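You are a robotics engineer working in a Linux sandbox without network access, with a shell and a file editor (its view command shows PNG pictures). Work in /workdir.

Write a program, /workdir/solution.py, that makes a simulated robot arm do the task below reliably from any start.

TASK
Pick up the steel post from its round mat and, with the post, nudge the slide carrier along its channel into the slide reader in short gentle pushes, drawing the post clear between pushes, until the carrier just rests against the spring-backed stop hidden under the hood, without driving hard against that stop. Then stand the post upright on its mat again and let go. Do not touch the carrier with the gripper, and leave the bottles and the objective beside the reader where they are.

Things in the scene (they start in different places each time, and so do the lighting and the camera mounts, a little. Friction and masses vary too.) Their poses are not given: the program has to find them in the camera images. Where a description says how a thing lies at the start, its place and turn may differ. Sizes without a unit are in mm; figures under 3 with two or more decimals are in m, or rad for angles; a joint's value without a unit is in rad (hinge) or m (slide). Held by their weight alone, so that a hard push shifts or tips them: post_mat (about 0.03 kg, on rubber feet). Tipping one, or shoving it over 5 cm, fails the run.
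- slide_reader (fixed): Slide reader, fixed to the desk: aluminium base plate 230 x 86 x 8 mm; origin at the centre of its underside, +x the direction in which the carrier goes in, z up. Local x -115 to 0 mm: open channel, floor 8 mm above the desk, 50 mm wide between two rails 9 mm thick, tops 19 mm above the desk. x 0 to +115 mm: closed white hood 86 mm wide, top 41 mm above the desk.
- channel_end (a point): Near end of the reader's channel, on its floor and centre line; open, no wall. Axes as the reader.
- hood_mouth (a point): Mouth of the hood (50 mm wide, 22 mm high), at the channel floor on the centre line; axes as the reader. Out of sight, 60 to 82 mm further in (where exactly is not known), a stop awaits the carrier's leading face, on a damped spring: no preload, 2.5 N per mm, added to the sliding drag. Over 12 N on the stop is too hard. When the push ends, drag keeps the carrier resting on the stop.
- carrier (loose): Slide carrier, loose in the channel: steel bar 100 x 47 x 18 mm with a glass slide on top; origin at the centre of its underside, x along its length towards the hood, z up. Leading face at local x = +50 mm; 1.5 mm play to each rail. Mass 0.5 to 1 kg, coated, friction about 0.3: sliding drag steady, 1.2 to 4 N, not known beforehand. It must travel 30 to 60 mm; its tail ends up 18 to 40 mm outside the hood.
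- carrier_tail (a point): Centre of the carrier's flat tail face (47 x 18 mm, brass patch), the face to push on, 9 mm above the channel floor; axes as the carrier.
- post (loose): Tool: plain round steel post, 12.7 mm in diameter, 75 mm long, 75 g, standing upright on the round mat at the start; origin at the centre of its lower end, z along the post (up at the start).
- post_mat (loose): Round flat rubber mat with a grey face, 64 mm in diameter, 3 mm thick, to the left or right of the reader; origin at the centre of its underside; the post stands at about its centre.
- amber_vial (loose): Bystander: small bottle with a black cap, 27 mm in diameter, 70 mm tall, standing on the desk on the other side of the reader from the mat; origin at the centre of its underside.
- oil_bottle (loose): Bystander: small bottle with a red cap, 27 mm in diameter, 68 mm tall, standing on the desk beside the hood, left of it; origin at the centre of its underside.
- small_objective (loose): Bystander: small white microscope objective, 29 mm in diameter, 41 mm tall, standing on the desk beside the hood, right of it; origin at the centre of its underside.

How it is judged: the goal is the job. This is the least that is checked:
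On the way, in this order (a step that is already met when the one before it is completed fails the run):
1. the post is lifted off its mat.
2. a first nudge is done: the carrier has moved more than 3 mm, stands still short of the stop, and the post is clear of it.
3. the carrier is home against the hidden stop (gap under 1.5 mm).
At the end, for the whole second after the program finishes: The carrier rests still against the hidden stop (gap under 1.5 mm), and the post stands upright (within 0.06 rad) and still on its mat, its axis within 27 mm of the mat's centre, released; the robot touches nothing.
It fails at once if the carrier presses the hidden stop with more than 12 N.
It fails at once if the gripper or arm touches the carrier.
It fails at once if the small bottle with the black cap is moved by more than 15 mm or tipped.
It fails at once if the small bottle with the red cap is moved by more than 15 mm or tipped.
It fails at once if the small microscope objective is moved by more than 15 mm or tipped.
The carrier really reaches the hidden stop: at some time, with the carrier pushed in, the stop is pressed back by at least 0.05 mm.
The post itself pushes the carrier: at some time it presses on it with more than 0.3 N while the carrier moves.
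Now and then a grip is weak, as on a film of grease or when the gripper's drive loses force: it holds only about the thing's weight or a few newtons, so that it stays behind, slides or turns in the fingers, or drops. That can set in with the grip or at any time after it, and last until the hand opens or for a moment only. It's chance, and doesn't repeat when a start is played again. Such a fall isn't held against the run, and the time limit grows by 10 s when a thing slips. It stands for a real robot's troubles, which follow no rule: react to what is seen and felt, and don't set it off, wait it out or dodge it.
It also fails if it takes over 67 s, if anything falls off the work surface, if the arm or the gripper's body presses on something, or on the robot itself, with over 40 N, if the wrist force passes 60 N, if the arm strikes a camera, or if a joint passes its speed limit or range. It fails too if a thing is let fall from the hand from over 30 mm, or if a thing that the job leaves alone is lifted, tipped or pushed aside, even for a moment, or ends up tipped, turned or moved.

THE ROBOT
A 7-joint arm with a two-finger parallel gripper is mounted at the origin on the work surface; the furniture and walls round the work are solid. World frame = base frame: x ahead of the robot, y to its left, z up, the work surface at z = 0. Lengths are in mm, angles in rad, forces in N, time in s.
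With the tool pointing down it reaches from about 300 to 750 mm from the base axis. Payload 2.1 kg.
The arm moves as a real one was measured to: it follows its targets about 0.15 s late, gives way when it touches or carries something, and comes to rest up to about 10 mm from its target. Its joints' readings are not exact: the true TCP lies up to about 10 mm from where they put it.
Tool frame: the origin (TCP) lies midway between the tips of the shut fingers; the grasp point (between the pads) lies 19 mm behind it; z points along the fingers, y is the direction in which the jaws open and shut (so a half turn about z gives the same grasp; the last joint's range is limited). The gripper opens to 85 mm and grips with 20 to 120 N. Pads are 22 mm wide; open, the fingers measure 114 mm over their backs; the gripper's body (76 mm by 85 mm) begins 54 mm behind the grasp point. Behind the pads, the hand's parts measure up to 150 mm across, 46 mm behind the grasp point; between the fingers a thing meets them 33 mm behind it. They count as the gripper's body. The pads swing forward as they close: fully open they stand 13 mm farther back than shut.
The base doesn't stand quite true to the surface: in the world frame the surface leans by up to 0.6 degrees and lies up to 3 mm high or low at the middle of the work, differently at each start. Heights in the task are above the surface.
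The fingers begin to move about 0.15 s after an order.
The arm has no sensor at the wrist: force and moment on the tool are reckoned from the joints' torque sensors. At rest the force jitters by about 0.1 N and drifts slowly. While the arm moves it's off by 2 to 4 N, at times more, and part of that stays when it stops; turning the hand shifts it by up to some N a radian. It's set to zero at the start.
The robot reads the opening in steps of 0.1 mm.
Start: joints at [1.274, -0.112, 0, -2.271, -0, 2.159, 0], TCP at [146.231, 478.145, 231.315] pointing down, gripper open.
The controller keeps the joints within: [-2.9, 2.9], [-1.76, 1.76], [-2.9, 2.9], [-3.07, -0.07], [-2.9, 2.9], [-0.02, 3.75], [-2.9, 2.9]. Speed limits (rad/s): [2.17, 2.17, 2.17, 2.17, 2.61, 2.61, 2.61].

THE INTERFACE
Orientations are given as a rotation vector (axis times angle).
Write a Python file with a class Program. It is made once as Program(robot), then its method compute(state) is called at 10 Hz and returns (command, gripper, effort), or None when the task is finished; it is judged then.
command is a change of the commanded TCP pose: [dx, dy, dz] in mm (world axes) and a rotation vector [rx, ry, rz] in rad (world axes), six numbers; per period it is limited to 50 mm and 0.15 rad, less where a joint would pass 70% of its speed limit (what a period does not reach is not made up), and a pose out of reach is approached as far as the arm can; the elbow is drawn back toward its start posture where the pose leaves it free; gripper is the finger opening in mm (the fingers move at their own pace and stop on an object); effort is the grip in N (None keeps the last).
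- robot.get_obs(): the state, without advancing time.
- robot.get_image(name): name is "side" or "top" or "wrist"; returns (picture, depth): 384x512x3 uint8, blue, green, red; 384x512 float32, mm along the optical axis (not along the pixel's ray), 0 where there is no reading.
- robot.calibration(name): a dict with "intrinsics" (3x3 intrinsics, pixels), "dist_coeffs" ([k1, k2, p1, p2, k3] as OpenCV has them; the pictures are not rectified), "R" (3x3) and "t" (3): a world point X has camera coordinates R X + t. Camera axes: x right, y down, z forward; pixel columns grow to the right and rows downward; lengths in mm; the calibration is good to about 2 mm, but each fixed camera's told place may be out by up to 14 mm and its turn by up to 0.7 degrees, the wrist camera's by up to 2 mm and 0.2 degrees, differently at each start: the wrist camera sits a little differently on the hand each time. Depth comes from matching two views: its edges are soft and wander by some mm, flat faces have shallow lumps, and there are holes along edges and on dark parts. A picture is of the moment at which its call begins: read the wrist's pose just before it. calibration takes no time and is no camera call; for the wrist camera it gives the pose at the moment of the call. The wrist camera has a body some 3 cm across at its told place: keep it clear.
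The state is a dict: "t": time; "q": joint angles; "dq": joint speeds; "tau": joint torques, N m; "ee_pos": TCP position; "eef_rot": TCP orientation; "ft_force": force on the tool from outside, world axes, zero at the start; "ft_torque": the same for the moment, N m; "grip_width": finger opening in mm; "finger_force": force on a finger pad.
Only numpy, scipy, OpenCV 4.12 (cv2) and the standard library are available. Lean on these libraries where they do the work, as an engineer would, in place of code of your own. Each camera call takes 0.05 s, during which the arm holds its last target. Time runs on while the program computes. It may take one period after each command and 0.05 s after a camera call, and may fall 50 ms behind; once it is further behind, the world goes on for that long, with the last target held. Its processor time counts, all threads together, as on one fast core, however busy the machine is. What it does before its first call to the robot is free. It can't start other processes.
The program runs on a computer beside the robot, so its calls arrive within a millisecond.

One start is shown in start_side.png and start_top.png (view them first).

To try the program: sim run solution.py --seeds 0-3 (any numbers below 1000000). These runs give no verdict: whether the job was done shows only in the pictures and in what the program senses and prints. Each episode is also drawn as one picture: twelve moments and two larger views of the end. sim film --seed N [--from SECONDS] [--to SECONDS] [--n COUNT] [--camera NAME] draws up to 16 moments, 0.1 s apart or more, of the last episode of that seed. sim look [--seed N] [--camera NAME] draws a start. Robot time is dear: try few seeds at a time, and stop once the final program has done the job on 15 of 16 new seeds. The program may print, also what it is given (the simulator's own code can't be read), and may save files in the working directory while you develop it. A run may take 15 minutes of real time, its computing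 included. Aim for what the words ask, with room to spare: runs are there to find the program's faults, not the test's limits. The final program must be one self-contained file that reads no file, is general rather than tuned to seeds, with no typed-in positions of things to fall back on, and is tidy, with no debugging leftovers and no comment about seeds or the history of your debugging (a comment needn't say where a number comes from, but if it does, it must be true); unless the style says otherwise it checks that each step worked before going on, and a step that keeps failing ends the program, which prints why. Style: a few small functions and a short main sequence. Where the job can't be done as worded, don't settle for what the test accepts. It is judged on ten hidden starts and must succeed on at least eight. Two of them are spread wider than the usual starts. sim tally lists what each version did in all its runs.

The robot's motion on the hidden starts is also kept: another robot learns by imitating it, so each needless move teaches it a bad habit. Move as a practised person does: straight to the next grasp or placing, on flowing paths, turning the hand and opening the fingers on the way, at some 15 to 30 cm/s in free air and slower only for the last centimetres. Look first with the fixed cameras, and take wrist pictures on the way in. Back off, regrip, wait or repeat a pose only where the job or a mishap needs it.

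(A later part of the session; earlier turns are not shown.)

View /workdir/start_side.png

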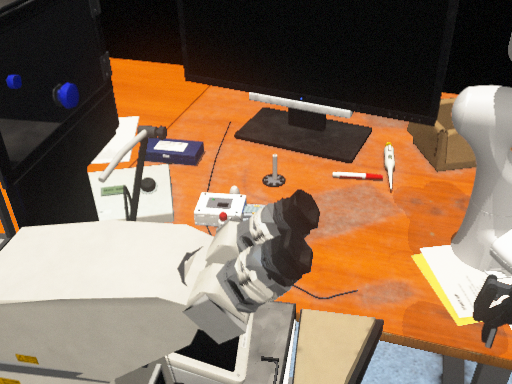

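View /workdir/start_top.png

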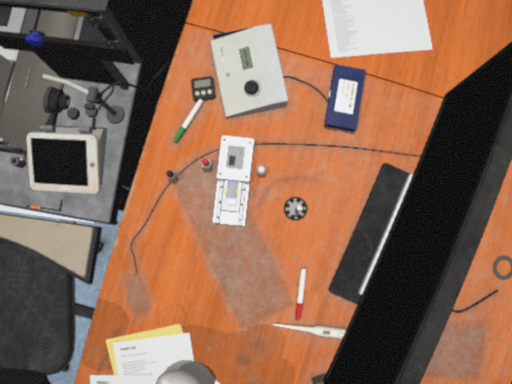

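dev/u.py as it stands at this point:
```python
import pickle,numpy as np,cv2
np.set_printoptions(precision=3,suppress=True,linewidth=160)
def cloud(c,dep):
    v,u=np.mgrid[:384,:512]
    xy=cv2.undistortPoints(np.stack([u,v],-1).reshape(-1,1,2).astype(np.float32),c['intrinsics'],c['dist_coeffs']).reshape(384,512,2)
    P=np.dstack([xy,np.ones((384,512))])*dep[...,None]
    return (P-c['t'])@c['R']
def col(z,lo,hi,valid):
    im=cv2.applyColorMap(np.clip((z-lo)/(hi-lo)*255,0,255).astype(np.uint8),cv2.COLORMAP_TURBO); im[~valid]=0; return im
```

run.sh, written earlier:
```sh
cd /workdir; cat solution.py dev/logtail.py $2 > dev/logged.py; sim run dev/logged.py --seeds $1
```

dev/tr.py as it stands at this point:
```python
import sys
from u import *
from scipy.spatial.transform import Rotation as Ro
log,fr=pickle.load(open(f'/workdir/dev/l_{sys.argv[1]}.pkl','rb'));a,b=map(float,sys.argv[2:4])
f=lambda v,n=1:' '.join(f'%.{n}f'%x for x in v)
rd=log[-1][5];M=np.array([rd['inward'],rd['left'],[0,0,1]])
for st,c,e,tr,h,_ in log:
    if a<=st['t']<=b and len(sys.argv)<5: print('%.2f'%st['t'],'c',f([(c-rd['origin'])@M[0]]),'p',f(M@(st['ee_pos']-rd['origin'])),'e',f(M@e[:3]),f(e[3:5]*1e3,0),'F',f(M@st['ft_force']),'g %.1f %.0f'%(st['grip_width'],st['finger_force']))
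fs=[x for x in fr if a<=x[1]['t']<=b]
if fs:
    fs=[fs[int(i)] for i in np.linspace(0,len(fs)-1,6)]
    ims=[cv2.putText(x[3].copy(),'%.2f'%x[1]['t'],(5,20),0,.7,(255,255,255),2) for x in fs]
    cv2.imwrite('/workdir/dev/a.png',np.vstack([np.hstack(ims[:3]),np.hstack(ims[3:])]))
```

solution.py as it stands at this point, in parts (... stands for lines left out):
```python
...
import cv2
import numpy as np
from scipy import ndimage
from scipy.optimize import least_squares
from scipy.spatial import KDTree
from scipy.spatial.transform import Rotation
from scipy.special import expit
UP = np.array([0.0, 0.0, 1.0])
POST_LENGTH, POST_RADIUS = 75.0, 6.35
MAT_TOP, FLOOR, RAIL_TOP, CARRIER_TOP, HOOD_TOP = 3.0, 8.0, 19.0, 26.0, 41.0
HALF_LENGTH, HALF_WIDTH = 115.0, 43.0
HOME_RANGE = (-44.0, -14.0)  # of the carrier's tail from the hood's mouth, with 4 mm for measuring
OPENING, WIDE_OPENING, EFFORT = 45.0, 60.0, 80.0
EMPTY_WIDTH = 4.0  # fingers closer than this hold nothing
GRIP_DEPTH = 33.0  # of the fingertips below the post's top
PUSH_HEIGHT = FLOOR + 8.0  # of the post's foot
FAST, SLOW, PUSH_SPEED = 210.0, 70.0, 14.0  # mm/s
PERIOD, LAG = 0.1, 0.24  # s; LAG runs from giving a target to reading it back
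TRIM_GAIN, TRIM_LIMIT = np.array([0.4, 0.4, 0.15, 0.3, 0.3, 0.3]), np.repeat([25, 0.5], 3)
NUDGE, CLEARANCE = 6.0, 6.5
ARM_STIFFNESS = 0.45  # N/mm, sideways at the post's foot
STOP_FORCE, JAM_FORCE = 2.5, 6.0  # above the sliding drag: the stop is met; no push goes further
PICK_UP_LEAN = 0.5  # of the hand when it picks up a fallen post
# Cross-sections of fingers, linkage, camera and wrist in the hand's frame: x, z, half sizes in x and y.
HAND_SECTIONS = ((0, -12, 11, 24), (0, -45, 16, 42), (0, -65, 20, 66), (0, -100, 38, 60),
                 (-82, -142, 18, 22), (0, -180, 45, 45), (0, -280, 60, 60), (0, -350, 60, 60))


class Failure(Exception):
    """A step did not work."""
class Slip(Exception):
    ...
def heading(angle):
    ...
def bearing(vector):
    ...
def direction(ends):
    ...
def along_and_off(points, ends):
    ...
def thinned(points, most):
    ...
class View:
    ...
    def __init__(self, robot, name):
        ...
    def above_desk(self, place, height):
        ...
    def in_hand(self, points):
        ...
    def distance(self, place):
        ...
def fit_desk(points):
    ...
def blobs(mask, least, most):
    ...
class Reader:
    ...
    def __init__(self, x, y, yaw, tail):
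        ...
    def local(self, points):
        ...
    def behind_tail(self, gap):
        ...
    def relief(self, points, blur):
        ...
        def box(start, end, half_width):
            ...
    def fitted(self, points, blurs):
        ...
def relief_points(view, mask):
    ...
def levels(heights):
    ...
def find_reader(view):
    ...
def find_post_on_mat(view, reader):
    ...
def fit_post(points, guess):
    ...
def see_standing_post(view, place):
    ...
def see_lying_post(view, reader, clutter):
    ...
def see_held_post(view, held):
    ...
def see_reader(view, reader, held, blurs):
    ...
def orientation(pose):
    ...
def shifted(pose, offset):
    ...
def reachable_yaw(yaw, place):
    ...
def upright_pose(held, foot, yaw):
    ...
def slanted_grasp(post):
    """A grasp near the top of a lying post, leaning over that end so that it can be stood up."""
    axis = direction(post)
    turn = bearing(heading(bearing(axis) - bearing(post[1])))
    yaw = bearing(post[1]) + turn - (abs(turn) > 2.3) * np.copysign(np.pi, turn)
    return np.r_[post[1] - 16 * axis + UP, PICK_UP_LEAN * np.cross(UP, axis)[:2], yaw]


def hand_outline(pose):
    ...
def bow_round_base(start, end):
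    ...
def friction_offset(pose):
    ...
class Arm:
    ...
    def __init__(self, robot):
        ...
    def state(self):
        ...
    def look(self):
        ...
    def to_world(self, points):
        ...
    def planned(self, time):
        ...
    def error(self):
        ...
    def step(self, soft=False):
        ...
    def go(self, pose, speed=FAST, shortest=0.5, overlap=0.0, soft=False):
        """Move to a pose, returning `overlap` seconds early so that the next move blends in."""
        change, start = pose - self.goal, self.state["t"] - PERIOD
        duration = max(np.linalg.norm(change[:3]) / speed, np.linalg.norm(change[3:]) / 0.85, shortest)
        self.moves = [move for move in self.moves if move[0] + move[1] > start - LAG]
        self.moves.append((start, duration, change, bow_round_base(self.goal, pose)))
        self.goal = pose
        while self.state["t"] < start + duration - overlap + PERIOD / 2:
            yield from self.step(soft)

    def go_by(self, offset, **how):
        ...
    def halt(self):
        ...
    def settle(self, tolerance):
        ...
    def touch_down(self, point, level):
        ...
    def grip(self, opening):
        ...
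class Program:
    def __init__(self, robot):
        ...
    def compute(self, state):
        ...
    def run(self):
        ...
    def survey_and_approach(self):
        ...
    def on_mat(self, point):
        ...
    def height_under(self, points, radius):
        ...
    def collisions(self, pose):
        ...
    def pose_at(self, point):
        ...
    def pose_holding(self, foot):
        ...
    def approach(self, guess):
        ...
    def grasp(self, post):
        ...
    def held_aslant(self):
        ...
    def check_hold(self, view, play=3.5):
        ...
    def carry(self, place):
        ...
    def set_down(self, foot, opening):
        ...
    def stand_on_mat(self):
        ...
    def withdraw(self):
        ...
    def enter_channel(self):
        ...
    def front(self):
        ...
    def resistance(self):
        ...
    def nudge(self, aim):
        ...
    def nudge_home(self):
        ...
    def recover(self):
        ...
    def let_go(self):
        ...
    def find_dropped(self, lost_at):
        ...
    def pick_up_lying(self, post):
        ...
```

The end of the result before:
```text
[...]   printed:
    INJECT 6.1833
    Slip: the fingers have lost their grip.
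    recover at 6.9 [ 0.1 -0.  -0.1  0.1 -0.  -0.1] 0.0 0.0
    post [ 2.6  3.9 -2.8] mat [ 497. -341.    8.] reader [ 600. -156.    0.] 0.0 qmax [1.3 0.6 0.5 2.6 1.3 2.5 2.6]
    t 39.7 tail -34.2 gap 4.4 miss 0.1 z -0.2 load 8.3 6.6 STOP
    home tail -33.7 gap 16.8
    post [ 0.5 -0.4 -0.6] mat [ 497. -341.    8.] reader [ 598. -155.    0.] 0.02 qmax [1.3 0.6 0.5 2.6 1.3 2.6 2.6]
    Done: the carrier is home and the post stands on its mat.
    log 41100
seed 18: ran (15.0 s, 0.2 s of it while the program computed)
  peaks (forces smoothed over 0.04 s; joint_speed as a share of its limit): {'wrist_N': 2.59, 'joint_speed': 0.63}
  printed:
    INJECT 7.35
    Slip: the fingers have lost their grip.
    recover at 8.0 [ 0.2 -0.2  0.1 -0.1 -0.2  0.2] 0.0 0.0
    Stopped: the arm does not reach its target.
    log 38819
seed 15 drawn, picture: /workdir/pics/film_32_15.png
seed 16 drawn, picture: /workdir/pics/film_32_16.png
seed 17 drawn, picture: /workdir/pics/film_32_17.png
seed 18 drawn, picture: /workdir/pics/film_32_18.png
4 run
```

```bash
cd /workdir/dev; python3 tr.py 38819 8 15 | awk 'NR%3==0'; python3 -c "
from u import *
log,fr=pickle.load(open('l_38819.pkl','rb'))
for l in log[-40::5]: print(l[0]['t'],l[0]['q'],l[2])"; sed -n '/^class Program/,$p' ../solution.py
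```

View /workdir/pics/film_32_18.png

```text
8.20 c 14.7 p 23.0 -73.7 113.7 e 2.4 -3.7 0.4 -27 -33 F 4.6 0.3 -0.8 g 0.0 0
8.55 c 14.7 p 13.2 -69.8 118.3 e 12.2 -7.6 -4.2 -15 -13 F 7.0 -1.1 0.5 g 0.0 0
8.85 c 14.7 p 13.3 -70.2 118.2 e 12.1 -7.3 -4.1 -13 -12 F 7.0 -1.0 0.6 g 35.8 0
9.20 c 19.1 p 14.3 -71.6 119.4 e 11.2 -5.8 -2.9 -10 -11 F 5.9 -0.5 -0.8 g 51.0 0
9.50 c 39.1 p 32.0 -80.0 161.8 e -4.9 1.4 0.7 13 25 F 5.1 -1.6 0.2 g 84.9 0
9.80 c 71.8 p 54.1 -98.7 181.7 e 6.5 -2.8 -10.9 17 31 F 3.3 -0.4 2.2 g 84.9 0
10.15 c 72.8 p 75.1 -109.7 165.9 e -6.1 2.6 4.1 4 -0 F 4.4 -1.4 0.9 g 84.9 0
10.50 c 70.3 p 73.9 -109.4 167.5 e -4.9 2.3 2.5 -1 -8 F 5.2 -1.3 0.3 g 84.9 0
10.80 c 80.1 p 72.5 -109.8 162.6 e 0.3 -0.1 -1.1 19 15 F 5.0 0.2 1.8 g 51.1 0
11.10 c 94.8 p 80.6 -116.4 139.3 e 2.7 -1.6 -1.9 37 20 F 5.2 -0.6 1.6 g 29.9 0
11.40 c 106.2 p 93.6 -122.8 112.0 e 1.9 -4.5 -2.2 73 6 F 4.0 0.1 1.1 g 29.9 0
11.70 c 116.7 p 89.7 -125.5 98.6 e 14.2 -8.3 -8.6 98 1 F 4.7 1.6 1.4 g 29.9 0
12.00 c 135.6 p 79.4 -127.1 73.6 e 25.7 -7.5 -6.2 23 12 F 3.2 0.0 1.1 g 29.9 0
12.30 c 139.8 p 77.0 -124.3 40.4 e 28.0 -10.3 -3.6 -8 14 F 3.8 1.6 1.1 g 29.9 0
12.60 c 137.3 p 73.2 -122.5 22.1 e 31.8 -12.2 -3.7 -17 3 F 2.8 2.3 1.3 g 29.9 0
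12.90 c 137.3 p 76.8 -122.3 17.1 e 28.2 -12.4 0.9 -8 11 F 3.2 1.5 1.5 g 29.9 0
13.20 c 137.3 p 76.4 -123.5 17.4 e 28.6 -11.1 0.6 -0 8 F 3.4 1.9 1.2 g 29.9 0
13.50 c 137.3 p 76.5 -124.6 17.9 e 28.6 -10.0 0.2 6 5 F 2.8 2.3 1.0 g 29.9 0
9.7 [-0.462  0.272 -0.064 -1.915  0.029  2.222  1.191] [  3.532  -2.988 -12.117   0.017   0.034   0.004]
10.25 [-0.479  0.421 -0.058 -1.725  0.024  2.144  1.191] [-5.761  3.347  2.584  0.002 -0.004  0.008]
10.8 [-0.501  0.439 -0.037 -1.705  0.022  2.115  1.107] [ 0.241 -0.176 -1.1    0.019  0.015  0.029]
11.3 [-0.582  0.787  0.043 -1.21   0.01   1.735  0.632] [-0.413 -2.379 -2.151  0.056  0.015  0.068]
11.8 [-0.611  1.119  0.081 -0.69  -0.     1.369  0.286] [ 19.493 -10.411 -12.78    0.074   0.004   0.088]
12.3 [-0.618  1.274  0.096 -0.557 -0.     1.344  0.161] [ 26.043 -14.564  -3.613  -0.008   0.014  -0.01 ]
12.8 [-0.615  1.315  0.094 -0.538 -0.     1.36   0.159] [ 26.587 -16.857  -1.076  -0.011   0.01   -0.012]
13.3 [-0.609  1.309  0.082 -0.551 -0.     1.372  0.159] [ 26.732 -15.192   0.705   0.001   0.007  -0.015]
class Program:
    def __init__(self, robot):
        cv2.setNumThreads(1)
        self.robot, self.arm = robot, Arm(robot)
        self.reader = self.clutter = self.side = None  # set by survey
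        self.mat = None  # where the post's foot stood
        self.held = self.gripped = None  # the post in the hand's frame: now, and when it was grasped
        self.drags = []  # the resistance at the end of each push that slid freely
        self.home = False
        self.commands = self.run()

    def compute(self, state):
        try:
            return next(self.commands, None)
        except Failure as failure:
            print(f"Stopped: {failure}.")
            return None

    def run(self):
        post = yield from self.survey_and_approach()
        for _ in range(6):
            try:
                if post is None:
                    post = yield from self.recover()
                if not (self.home and self.on_mat(post[0])):
                    yield from self.grasp(post)
                    if not self.home:
                        yield from self.enter_channel()
                        yield from self.nudge_home()
                    yield from self.stand_on_mat()
                yield from self.withdraw()
                print("Done: the carrier is home and the post stands on its mat.")
                return
            except Slip as slip:
                print(f"Slip: {slip}.")
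                post = None
        raise Failure("the post keeps slipping")

    # ------------------------------------------------------------ handling the post

    def survey_and_approach(self):
        """Find things from the top, go to the post, and correct their places by its wrist picture."""
        view = View(self.robot, "top")
        self.reader = find_reader(view)
        guess = find_post_on_mat(view, self.reader)
        self.side = np.sign(self.reader.local(guess[0])[1])
        raised = ndimage.binary_opening(view.height > 8, np.ones((2, 2)))
        points = relief_points(view, raised & (view.distance(guess[0]) > 30) & (view.distance(guess[0]) < 550))
        self.clutter = points[self.reader.relief(points, 2) < 1]
        post = yield from self.approach(guess)
        self.mat = post[0]
        self.reader.origin[:2] += (post[0] - guess[0])[:2]
        self.clutter[:, :2] += (post[0] - guess[0])[:2]
        return post

    def on_mat(self, point):
        return np.linalg.norm((point - self.mat)[:2]) < 12

    def height_under(self, points, radius):
        """The height of the tallest thing within this radius of each point."""
        near = KDTree(self.clutter[:, :2]).query_ball_point(points[:, :2], radius)
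        return np.maximum([self.clutter[i, 2].max(initial=0) for i in near], self.reader.relief(points, 1))

    def collisions(self, pose):
        points = hand_outline(pose)
        return np.sum(points[:, 2] - self.mat[2] + MAT_TOP < self.height_under(points, 8))

    def pose_at(self, point):
        """Pointing down, the jaws along the channel, the camera on the side away from the mat."""
        return np.r_[point, 0, 0, reachable_yaw(self.reader.yaw + self.side * np.pi / 2, point)]

    def pose_holding(self, foot):
        if not self.held_aslant():
            return upright_pose(self.held, foot, self.pose_at(foot)[5])
        # The hand must lean: to the side and back, wherever there is room.
        leans = np.array([2.1, -2.1, 2.45, -2.45, 1.7, -1.7]) * -self.side
        yaws = bearing(foot) + leans - (direction(self.held)[0] > 0) * np.pi * np.sign(leans)
        return min((upright_pose(self.held, foot, yaw) for yaw in yaws), key=self.collisions)

    def approach(self, guess):
        """Come in over the standing post and return it as the wrist camera sees it."""
        if np.linalg.norm((self.arm.goal[:3] - guess[1])[:2]) > 60:
            yield from self.arm.go(self.pose_at(guess[1] + 100 * UP), overlap=0.8)
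        yield from self.arm.go(self.pose_at(guess[1] + 25 * UP), shortest=1.1, overlap=0.3)
        for _ in range(4):
            post = see_standing_post(self.arm.look(), guess[1])
            if post is not None:
                return post
            yield from self.arm.step()
        raise Failure("the post is not standing where it was seen")

    def grasp(self, post):
        arm = self.arm
        yield from arm.go(self.pose_at(np.r_[post[1, :2], arm.goal[2]]), overlap=0.5)
        yield from arm.go(self.pose_at(post[1] - GRIP_DEPTH * UP), SLOW)
        yield from arm.settle(2.5)
        yield from arm.grip(0)
        view = arm.look()
        self.held = self.gripped = view.in_hand(post) * [1, 0, 1]
        self.check_hold(view, play=12)
        self.gripped = self.held

    def held_aslant(self):
        return abs(direction(self.gripped)[0]) > 0.5

    def check_hold(self, view, play=3.5):
        """See how the post lies in the hand, and make sure that it has not slipped."""
        held = see_held_post(view, self.held)
        if held is None:
            raise Slip("the post is not seen in the hand")
        self.held = held
        if np.abs(held - self.gripped)[:, ::2].max() > (GRIP_DEPTH if self.held_aslant() else play):
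            raise Slip("the post has moved in the fingers")

    def carry(self, place):
        """Lift the post just over what is in the way and take it above a place."""
        arm, foot = self.arm, self.arm.to_world(self.held[0])
        if np.linalg.norm((place - foot)[:2]) < 20 and direction(arm.to_world(self.held))[2] > 0.9:
            return
        tallest = self.height_under(np.linspace(foot, place, 30), 30).max()
        level = self.mat[2] + np.clip(tallest, HOOD_TOP, POST_LENGTH) + 14
        yield from arm.go_by(max(level - foot[2], 0) * UP, speed=90, shortest=0.7, overlap=0.3)
        self.check_hold(arm.look())
        yield from arm.go(self.pose_holding(np.r_[place[:2], level]), shortest=1.2, overlap=0.1)

    def set_down(self, foot, opening):
        """Lower the post until its foot is felt to bear at this point, and let go."""
        arm = self.arm
        yield from arm.go(self.pose_holding(foot + 2.5 * UP), SLOW)
        yield from arm.settle(3)
        yield from arm.touch_down(self.held[0], foot[2])
        yield from arm.grip(opening)

    def stand_on_mat(self):
        yield from self.carry(self.mat)
        view = self.arm.look()
        self.check_hold(view, play=GRIP_DEPTH)
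        yield from self.set_down(view.above_desk(self.mat, MAT_TOP), WIDE_OPENING)

    def withdraw(self):
        """Take the open hand away and return the post as it is seen to stand on its mat."""
        yield from self.arm.go_by(orientation(self.arm.goal).apply(-65 * UP), speed=80)
        post = see_standing_post(self.arm.look(), self.mat)
        if post is None or not self.on_mat(post[0]):
            raise Slip("the post is not standing on its mat")
        return post

    # ------------------------------------------------------------ nudging

    def enter_channel(self):
        yield from self.carry(self.reader.behind_tail(10))
        view = self.arm.look()
        self.reader = see_reader(view, self.reader, self.held, (4, 1))
        self.check_hold(view)
        yield from self.arm.go(self.pose_holding(view.above_desk(self.reader.behind_tail(10), PUSH_HEIGHT)), SLOW, 0.8)
        yield from self.arm.settle(5)

    def front(self):
        """How far along the channel the post's pushing side is."""
        return self.reader.local(self.arm.to_world(self.held[0]))[0] + POST_RADIUS

    def resistance(self):
        """The force against the push, up to a constant: as sensed, and by how far the arm gives way."""
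        inward = self.reader.inward
        return np.array([-self.arm.state["ft_force"] @ inward,
                         ARM_STIFFNESS * (self.arm.goal[:3] @ inward - self.front())])

    def nudge(self, aim):
        """One short push, after which the post is drawn clear. True if it met the stop."""
        arm, reader, rest = self.arm, self.reader, self.resistance()
        drag = np.median(self.drags, axis=0) if len(self.drags) > 1 else np.full(2, 6.0)
        gap = min(reader.tail - self.front(), CLEARANCE)
        yield from arm.go_by(aim + gap * reader.inward, shortest=0.3, soft=True)
        stopped = False
        while self.front() < reader.tail + NUDGE and not stopped:
            yield from arm.go_by(PUSH_SPEED * PERIOD * reader.inward, shortest=PERIOD, soft=True)
            excess = self.resistance() - rest - drag
            stopped = (excess.min() > STOP_FORCE and self.front() > HOME_RANGE[0]) or excess.max() > JAM_FORCE
        load = self.resistance() - rest
        if not stopped:
            self.drags.append(load)
        back = max(load[1] / ARM_STIFFNESS - PUSH_SPEED * LAG, 8) + CLEARANCE * (3 if stopped else 1)
        yield from arm.go_by(-back * reader.inward, speed=SLOW, shortest=0.4, overlap=-0.3, soft=True)
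        return stopped

    def nudge_home(self):
        stopped = False
        for _ in range(16):
            view = self.arm.look()
            self.reader = see_reader(view, self.reader, self.held, (3, 0.8))
            self.check_hold(view)
            if stopped or self.reader.tail > HOME_RANGE[1]:
                break
            miss = view.above_desk(self.reader.behind_tail(0), PUSH_HEIGHT) - self.arm.to_world(self.held[0])
            stopped = yield from self.nudge(0.5 * (miss - (miss @ self.reader.inward) * self.reader.inward))
        self.home = stopped and HOME_RANGE[0] < self.reader.tail < HOME_RANGE[1]
        if not self.home:
            raise Failure(f"the stop was not felt where it can be; the carrier's tail is {-self.reader.tail:.0f} mm out")

    # ------------------------------------------------------------ after a slip

    def recover(self):
        """Get the post standing free below the open hand again, and return it."""
        arm = self.arm
        lost_at = arm.to_world(self.held[1])
        yield from self.let_go()
        post = see_standing_post(arm.look(), arm.goal)
        if post is None:
            post = yield from self.find_dropped(lost_at)
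            if direction(post)[2] < 0.9:
                yield from self.pick_up_lying(post)
                yield from self.stand_on_mat()
                post = yield from self.withdraw()
            post = yield from self.approach(post)
        return post

    def let_go(self):
        """Stop and open the hand; a post that still hangs in it is first stood on the nearer safe place."""
        arm = self.arm
        arm.holding = False
        yield from arm.halt()
        view = arm.look()
        held = see_held_post(view, self.held)
        if held is not None and arm.opening == 0 and view.opening > EMPTY_WIDTH:
            self.held, post = held, arm.to_world(held)
            place = min(view.above_desk(self.mat, MAT_TOP), view.above_desk(self.reader.behind_tail(10), FLOOR),
                        key=lambda point: np.linalg.norm(point - post[0]))
            if np.linalg.norm((place - post[0])[:2]) > 20:
                yield from arm.go(self.pose_holding(np.r_[place[:2], post[0, 2]]), shortest=0.8, overlap=0.1)
            if post[0, 2] > place[2] + 2 or direction(post)[2] < 0.997 or view.opening > 2 * POST_RADIUS + 2:
                yield from self.set_down(place, OPENING)
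        yield from arm.grip(OPENING)

    def find_dropped(self, lost_at):
        """Look for the post round where it was lost, then round the mat and the reader, until it is at rest."""
        arm = self.arm
        arm.opening = 85
        yield from arm.go_by(60 * UP, overlap=0.2)
        for place, height in ((lost_at, 170), (self.mat, 260), (self.reader.behind_tail(60), 260)):
            yield from arm.go(self.pose_at(np.r_[place[:2], height]), overlap=-LAG)
            before = None
            for _ in range(15):
                view = arm.look()
                standing, lying = see_standing_post(view, place), see_lying_post(view, self.reader, self.clutter)
                if standing is not None:
                    return standing
                if lying is None:
                    break
                if before is not None and np.linalg.norm((lying - before).mean(axis=0)) < 1.5:
                    return lying[np.argsort(np.linalg.norm(lying - lost_at, axis=1))]  # its top fell furthest
                before = lying
                yield from arm.go(arm.goal, shortest=0.3)
        raise Failure("the dropped post was not found")

    def pick_up_lying(self, post):
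        arm = self.arm
        post = min(post, post[::-1], key=lambda ends: self.collisions(slanted_grasp(ends)))
        pose = slanted_grasp(post)
        if self.collisions(pose):
            raise Failure("there is no room for the hand where the post lies")
        arm.opening = 30
        yield from arm.go(shifted(pose, 70 * UP), shortest=1.2, overlap=0.2)
        yield from arm.go(pose, SLOW)
        yield from arm.settle(3)
        yield from arm.touch_down(np.zeros(3), pose[2] - 4)
        yield from arm.grip(0)
        self.held = self.gripped = arm.look().in_hand(post) * [1, 0, 1]
        yield from arm.go_by(110 * UP, speed=110, overlap=0.4)
```

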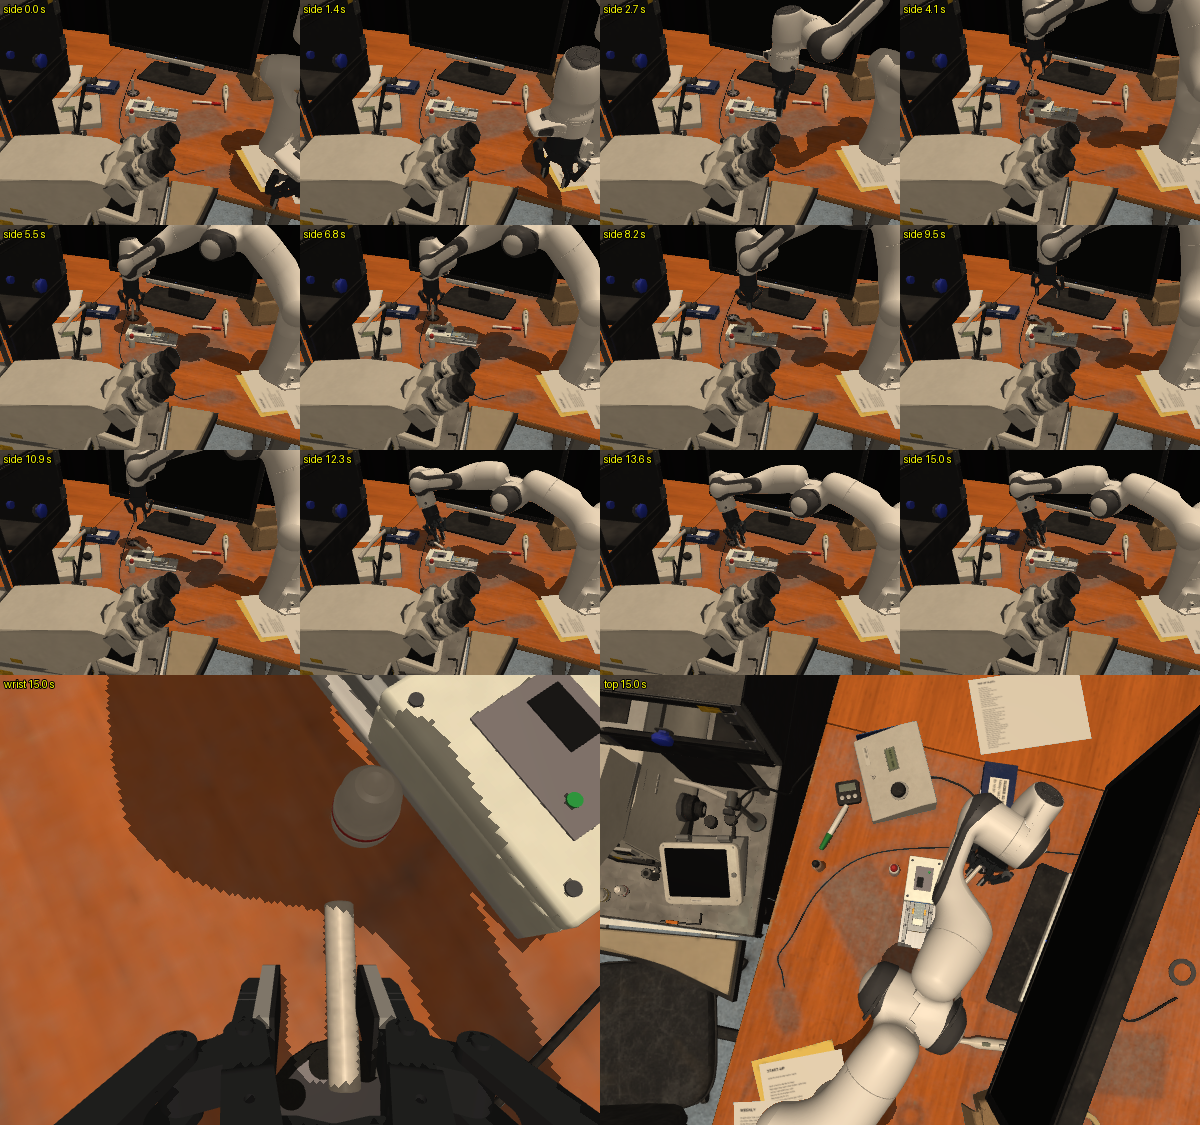

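```bash
cd /workdir; cat > dev/ed.py <<'E'
s=open('solution.py').read()
def rep(a,b):
    global s
    assert s.count(a)==1,a; s=s.replace(a,b)
def between(a,b,new):
    global s
    i=s.index(a); j=s.index(b,i) if b else len(s); s=s[:i]+new+s[j:]
rep('2.5, 6.0  #','2.5, 5.0  #')
rep('PICK_UP_LEAN = 0.5  # of the hand when it picks up a fallen post\n','WRIST_REACH, WRIST_TO_TIPS = 810.0, 390.0\n')
rep('''    return np.r_[post[1] - 16 * axis + UP, PICK_UP_LEAN * np''','''    lean = np.clip((WRIST_REACH - np.hypot(*post[1, :2])) / (WRIST_TO_TIPS * max(np.cos(turn), 0.1)), 0.25, 0.5)
    return np.r_[post[1] - 16 * axis + UP, lean * np''')
rep('''    def pose_holding(self, foot):
''','''    def pose_holding(self, foot):
        """The pose that holds the post upright with its foot at this point."""
''')
rep('''    def grasp(self, post):
''','''    def grasp(self, post):
        """Centre on the standing post while coming down, and take it by its top."""
''')
rep('''    def enter_channel(self):
''','''    def enter_channel(self):
        """Take the post over the channel, look at the carrier on the way in, and lower it behind the tail."""
''')
rep('so that the next move blends in."""','so that the next one blends in (late, if negative)."""')
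between('    def nudge(self','    # ------------------------------------------------------------ after','''    def nudge(self, aim):
        """One short push, after which the post is drawn clear. True if the carrier would go no further."""
        arm, reader, rest = self.arm, self.reader, self.resistance()
        drag = np.median(self.drags, axis=0) if len(self.drags) > 1 else np.full(2, MOST_DRAG)
        gap = min(reader.tail - self.front(), CLEARANCE)
        yield from arm.go_by(aim + gap * reader.inward, shortest=0.3, soft=True)
        while True:
            yield from arm.go_by(PUSH_SPEED * PERIOD * reader.inward, shortest=PERIOD, soft=True)
            load = self.resistance() - rest
            sensed, given = load - drag
            stalled = min(sensed, given) > STOP_FORCE or given > JAM_FORCE
            if stalled or sensed > JAM_FORCE:
                break
            if self.front() > reader.tail + NUDGE:
                self.drags.append(load)
                break
        # The arm's give has to be taken back before the post comes away at all.
        back = max(load[1] / ARM_STIFFNESS - PUSH_SPEED * LAG, 8) + CLEARANCE * (2.5 if stalled else 1)
        yield from arm.go_by(-back * reader.inward, speed=SLOW, shortest=0.4, overlap=-0.3, soft=True)
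        return stalled

    def nudge_home(self):
        """Nudge, looking at post and carrier in between, until the carrier stalls where the stop can be."""
        stalled = False
        for _ in range(16):
            view = self.arm.look()
            self.reader = reader = see_reader(view, self.reader, self.held, (3, 0.8))
            self.check_hold(view)
            if reader.tail > HOME_RANGE[1]:
                break
            if stalled and reader.tail > HOME_RANGE[0]:
                self.home = True
                return
            miss = view.above_desk(reader.behind_tail(0), PUSH_HEIGHT) - self.arm.to_world(self.held[0])
            stalled = yield from self.nudge(0.5 * (miss - (miss @ reader.inward) * reader.inward))
        raise Failure(f"the stop was not felt where it can be; the carrier's tail is {-reader.tail:.0f} mm out")

''')
rep('WRIST_REACH, W','MOST_DRAG = 6.0  # assumed, with the arm\'s own friction, until the drag has been measured\nWRIST_REACH, W')
rep('''print("Done: the carrier is home and the post stands on its mat.")''','''print(f"Done: the carrier is home after {len(self.drags) + 1} pushes, its tail "
                      f"{-self.reader.tail:.0f} mm out of the hood, and the post stands on its mat.")''')
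open('solution.py','w').write(s)
E
python3 dev/ed.py; sed '/^_R.get_obs/d' dev/inj.py > dev/i_drop.py; cat >> dev/i_drop.py <<'E'
WHEN=lambda s,st: s.arm.holding and st['ee_pos'][2]>70;DUR=0.4;WIDTH=15
_nh=Program.nudge_home
def _nh2(s):
    yield from _nh(s); print('EXTRA'); yield from s.arm.go_by(10*s.reader.inward,soft=True); yield from _nh(s)
Program.nudge_home=_nh2
E
bash dev/run.sh 18-21 dev/i_drop.py | grep -v '^    t .* $' | tee dev/out.txt
cat > dev/ends.py <<'E'
import sys,re,cv2,numpy as np
fs=re.findall(r'picture: (\S+)',open('/workdir/dev/out.txt').read())
ims=[cv2.putText(cv2.resize(cv2.imread(f)[675:],(900,340)),f.split('_')[-1],(5,50),0,.8,(255,255,255),2) for f in fs]
if len(ims)%2: ims.append(ims[0]*0)
cv2.imwrite('/workdir/dev/a.png',np.vstack([np.hstack(ims[i:i+2]) for i in range(0,len(ims),2)]))
E
python3 dev/ends.py
```

View /workdir/dev/a.png

```text
seed 18: ran (40.79 s, 0.19 s of it while the program computed)
  peaks (forces smoothed over 0.04 s; joint_speed as a share of its limit): {'wrist_N': 9.72, 'joint_speed': 0.66}
  printed:
    INJECT 7.4417
    Slip: the fingers have lost their grip.
    recover at 7.7 [-0.3 -0.1 -0.   0.  -0.1 -0. ] 14.601999999999999 0.0
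    t 27.6 tail -20.1 gap 4.8 miss -0.4 z -0.1 load 8.2 7.1 STOP
    home tail -20.0 gap 13.5
    EXTRA
    t 32.9 tail -19.6 gap -0.9 miss -0.4 z -1.4 load 9.3 7.3 STOP
    home tail -19.9 gap 4.4
    post [-2.4  1.9 -1.3] mat [ 615. -378.   12.] reader [ 508. -212.    0.] -0.14 qmax [1.3 0.8 0.4 2.7 0.2 2.6 1.3]
    Done: the carrier is home after 8 pushes, its tail 20 mm out of the hood, and the post stands on its mat.
    log 38819
seed 19: ran (53.77 s, 0.17 s of it while the program computed)
  peaks (forces smoothed over 0.04 s; joint_speed as a share of its limit): {'wrist_N': 19.32, 'joint_speed': 0.7}
  printed:
    INJECT 6.0667
    Slip: the fingers have lost their grip.
    recover at 6.3 [-0.1 -0.3 -0.1  0.1 -0.3 -0.1] 14.750999999999998 0.0
    Slip: the post has moved in the fingers.
    recover at 8.5 [ -5.9   1.  -13.8  -5.6   1.  -13.1] 0.0 0.0
    post [0.4 1.5 0.5] mat [ 571. -294.    7.] reader [577. -87.   0.] -0.48 qmax [1.3 0.7 0.4 2.7 1.9 3.1 2.1]
    t 40.9 tail -34.0 gap 6.6 miss 1.0 z 0.6 load 7.5 6.1 STOP
    home tail -32.0 gap 14.0
    EXTRA
    t 46.3 tail -30.8 gap -0.3 miss 1.2 z -0.5 load 7.8 6.5 STOP
    home tail -31.8 gap 4.8
    post [ 0.2  1.3 -1.2] mat [ 571. -294.    7.] reader [576. -87.   0.] -0.49 qmax [1.3 0.7 0.4 2.7 1.9 3.1 2.1]
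    Done: the carrier is home after 6 pushes, its tail 32 mm out of the hood, and the post stands on its mat.
    log 46239
seed 20: ran (57.33 s, 0.17 s of it while the program computed)
  peaks (forces smoothed over 0.04 s; joint_speed as a share of its limit): {'wrist_N': 16.0, 'joint_speed': 0.7}
  printed:
    INJECT 6.675
    Slip: the fingers have lost their grip.
    recover at 6.9 [-0.   0.4  0.2 -0.2  0.4  0.2] 14.601999999999999 0.0
    post [0.3 2.  1.3] mat [ 587. -340.   11.] reader [ 525. -152.    0.] -0.31 qmax [1.3 0.7 0.6 2.7 1.6 3.2 2. ]
    Slip: the fingers have lost their grip.
    recover at 28.0 [-0.2  0.3 -0.1  0.3  0.3 -0.3] 12.068999999999999 16.684495210647583
    t 43.9 tail -30.5 gap 7.3 miss -0.4 z 0.2 load 7.4 6.3 STOP
    home tail -30.2 gap 14.3
    EXTRA
    t 49.1 tail -29.7 gap -0.5 miss -0.9 z -0.8 load 7.9 6.3 STOP
    home tail -30.3 gap 5.1
    post [ 0.9  1.9 -0.6] mat [ 587. -340.   11.] reader [ 527. -150.    0.] -0.3 qmax [1.3 0.7 0.6 2.7 1.6 3.2 2. ]
    Done: the carrier is home after 6 pushes, its tail 30 mm out of the hood, and the post stands on its mat.
    log 83038
seed 21: ran (52.68 s, 0.18 s of it while the program computed)
  peaks (forces smoothed over 0.04 s; joint_speed as a share of its limit): {'wrist_N': 10.98, 'joint_speed': 0.71}
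  printed:
    INJECT 5.0833
    Slip: the fingers have lost their grip.
    recover at 5.3 [-0.1 -0.1  0.2 -0.  -0.1  0.2] 14.601999999999999 0.0
    post [-0.5 -3.7 -6.5] mat [540.  71.   7.] reader [ 532. -239.    0.] -0.31 qmax [1.3 0.5 0.5 2.5 1.4 2.6 2.6]
    t 41.8 tail -27.3 gap 5.9 miss -1.1 z 0.1 load 7.6 6.5 STOP
    home tail -26.5 gap 14.5
    EXTRA
    t 44.6 tail -26.4 gap 10.3 miss -0.5 z -2.9 load 9.2 6.7 STOP
    home tail -25.9 gap 3.9
    post [ 1.7 -0.2 -0.8] mat [540.  71.   7.] reader [ 527. -239.    0.] -0.29 qmax [1.3 0.5 0.5 2.5 1.4 2.6 2.6]
    Done: the carrier is home after 8 pushes, its tail 26 mm out of the hood, and the post stands on its mat.
    log 75905
seed 18 drawn, picture: /workdir/pics/film_36_18.png
seed 19 drawn, picture: /workdir/pics/film_36_19.png
seed 20 drawn, picture: /workdir/pics/film_36_20.png
seed 21 drawn, picture: /workdir/pics/film_36_21.png
4 run
```

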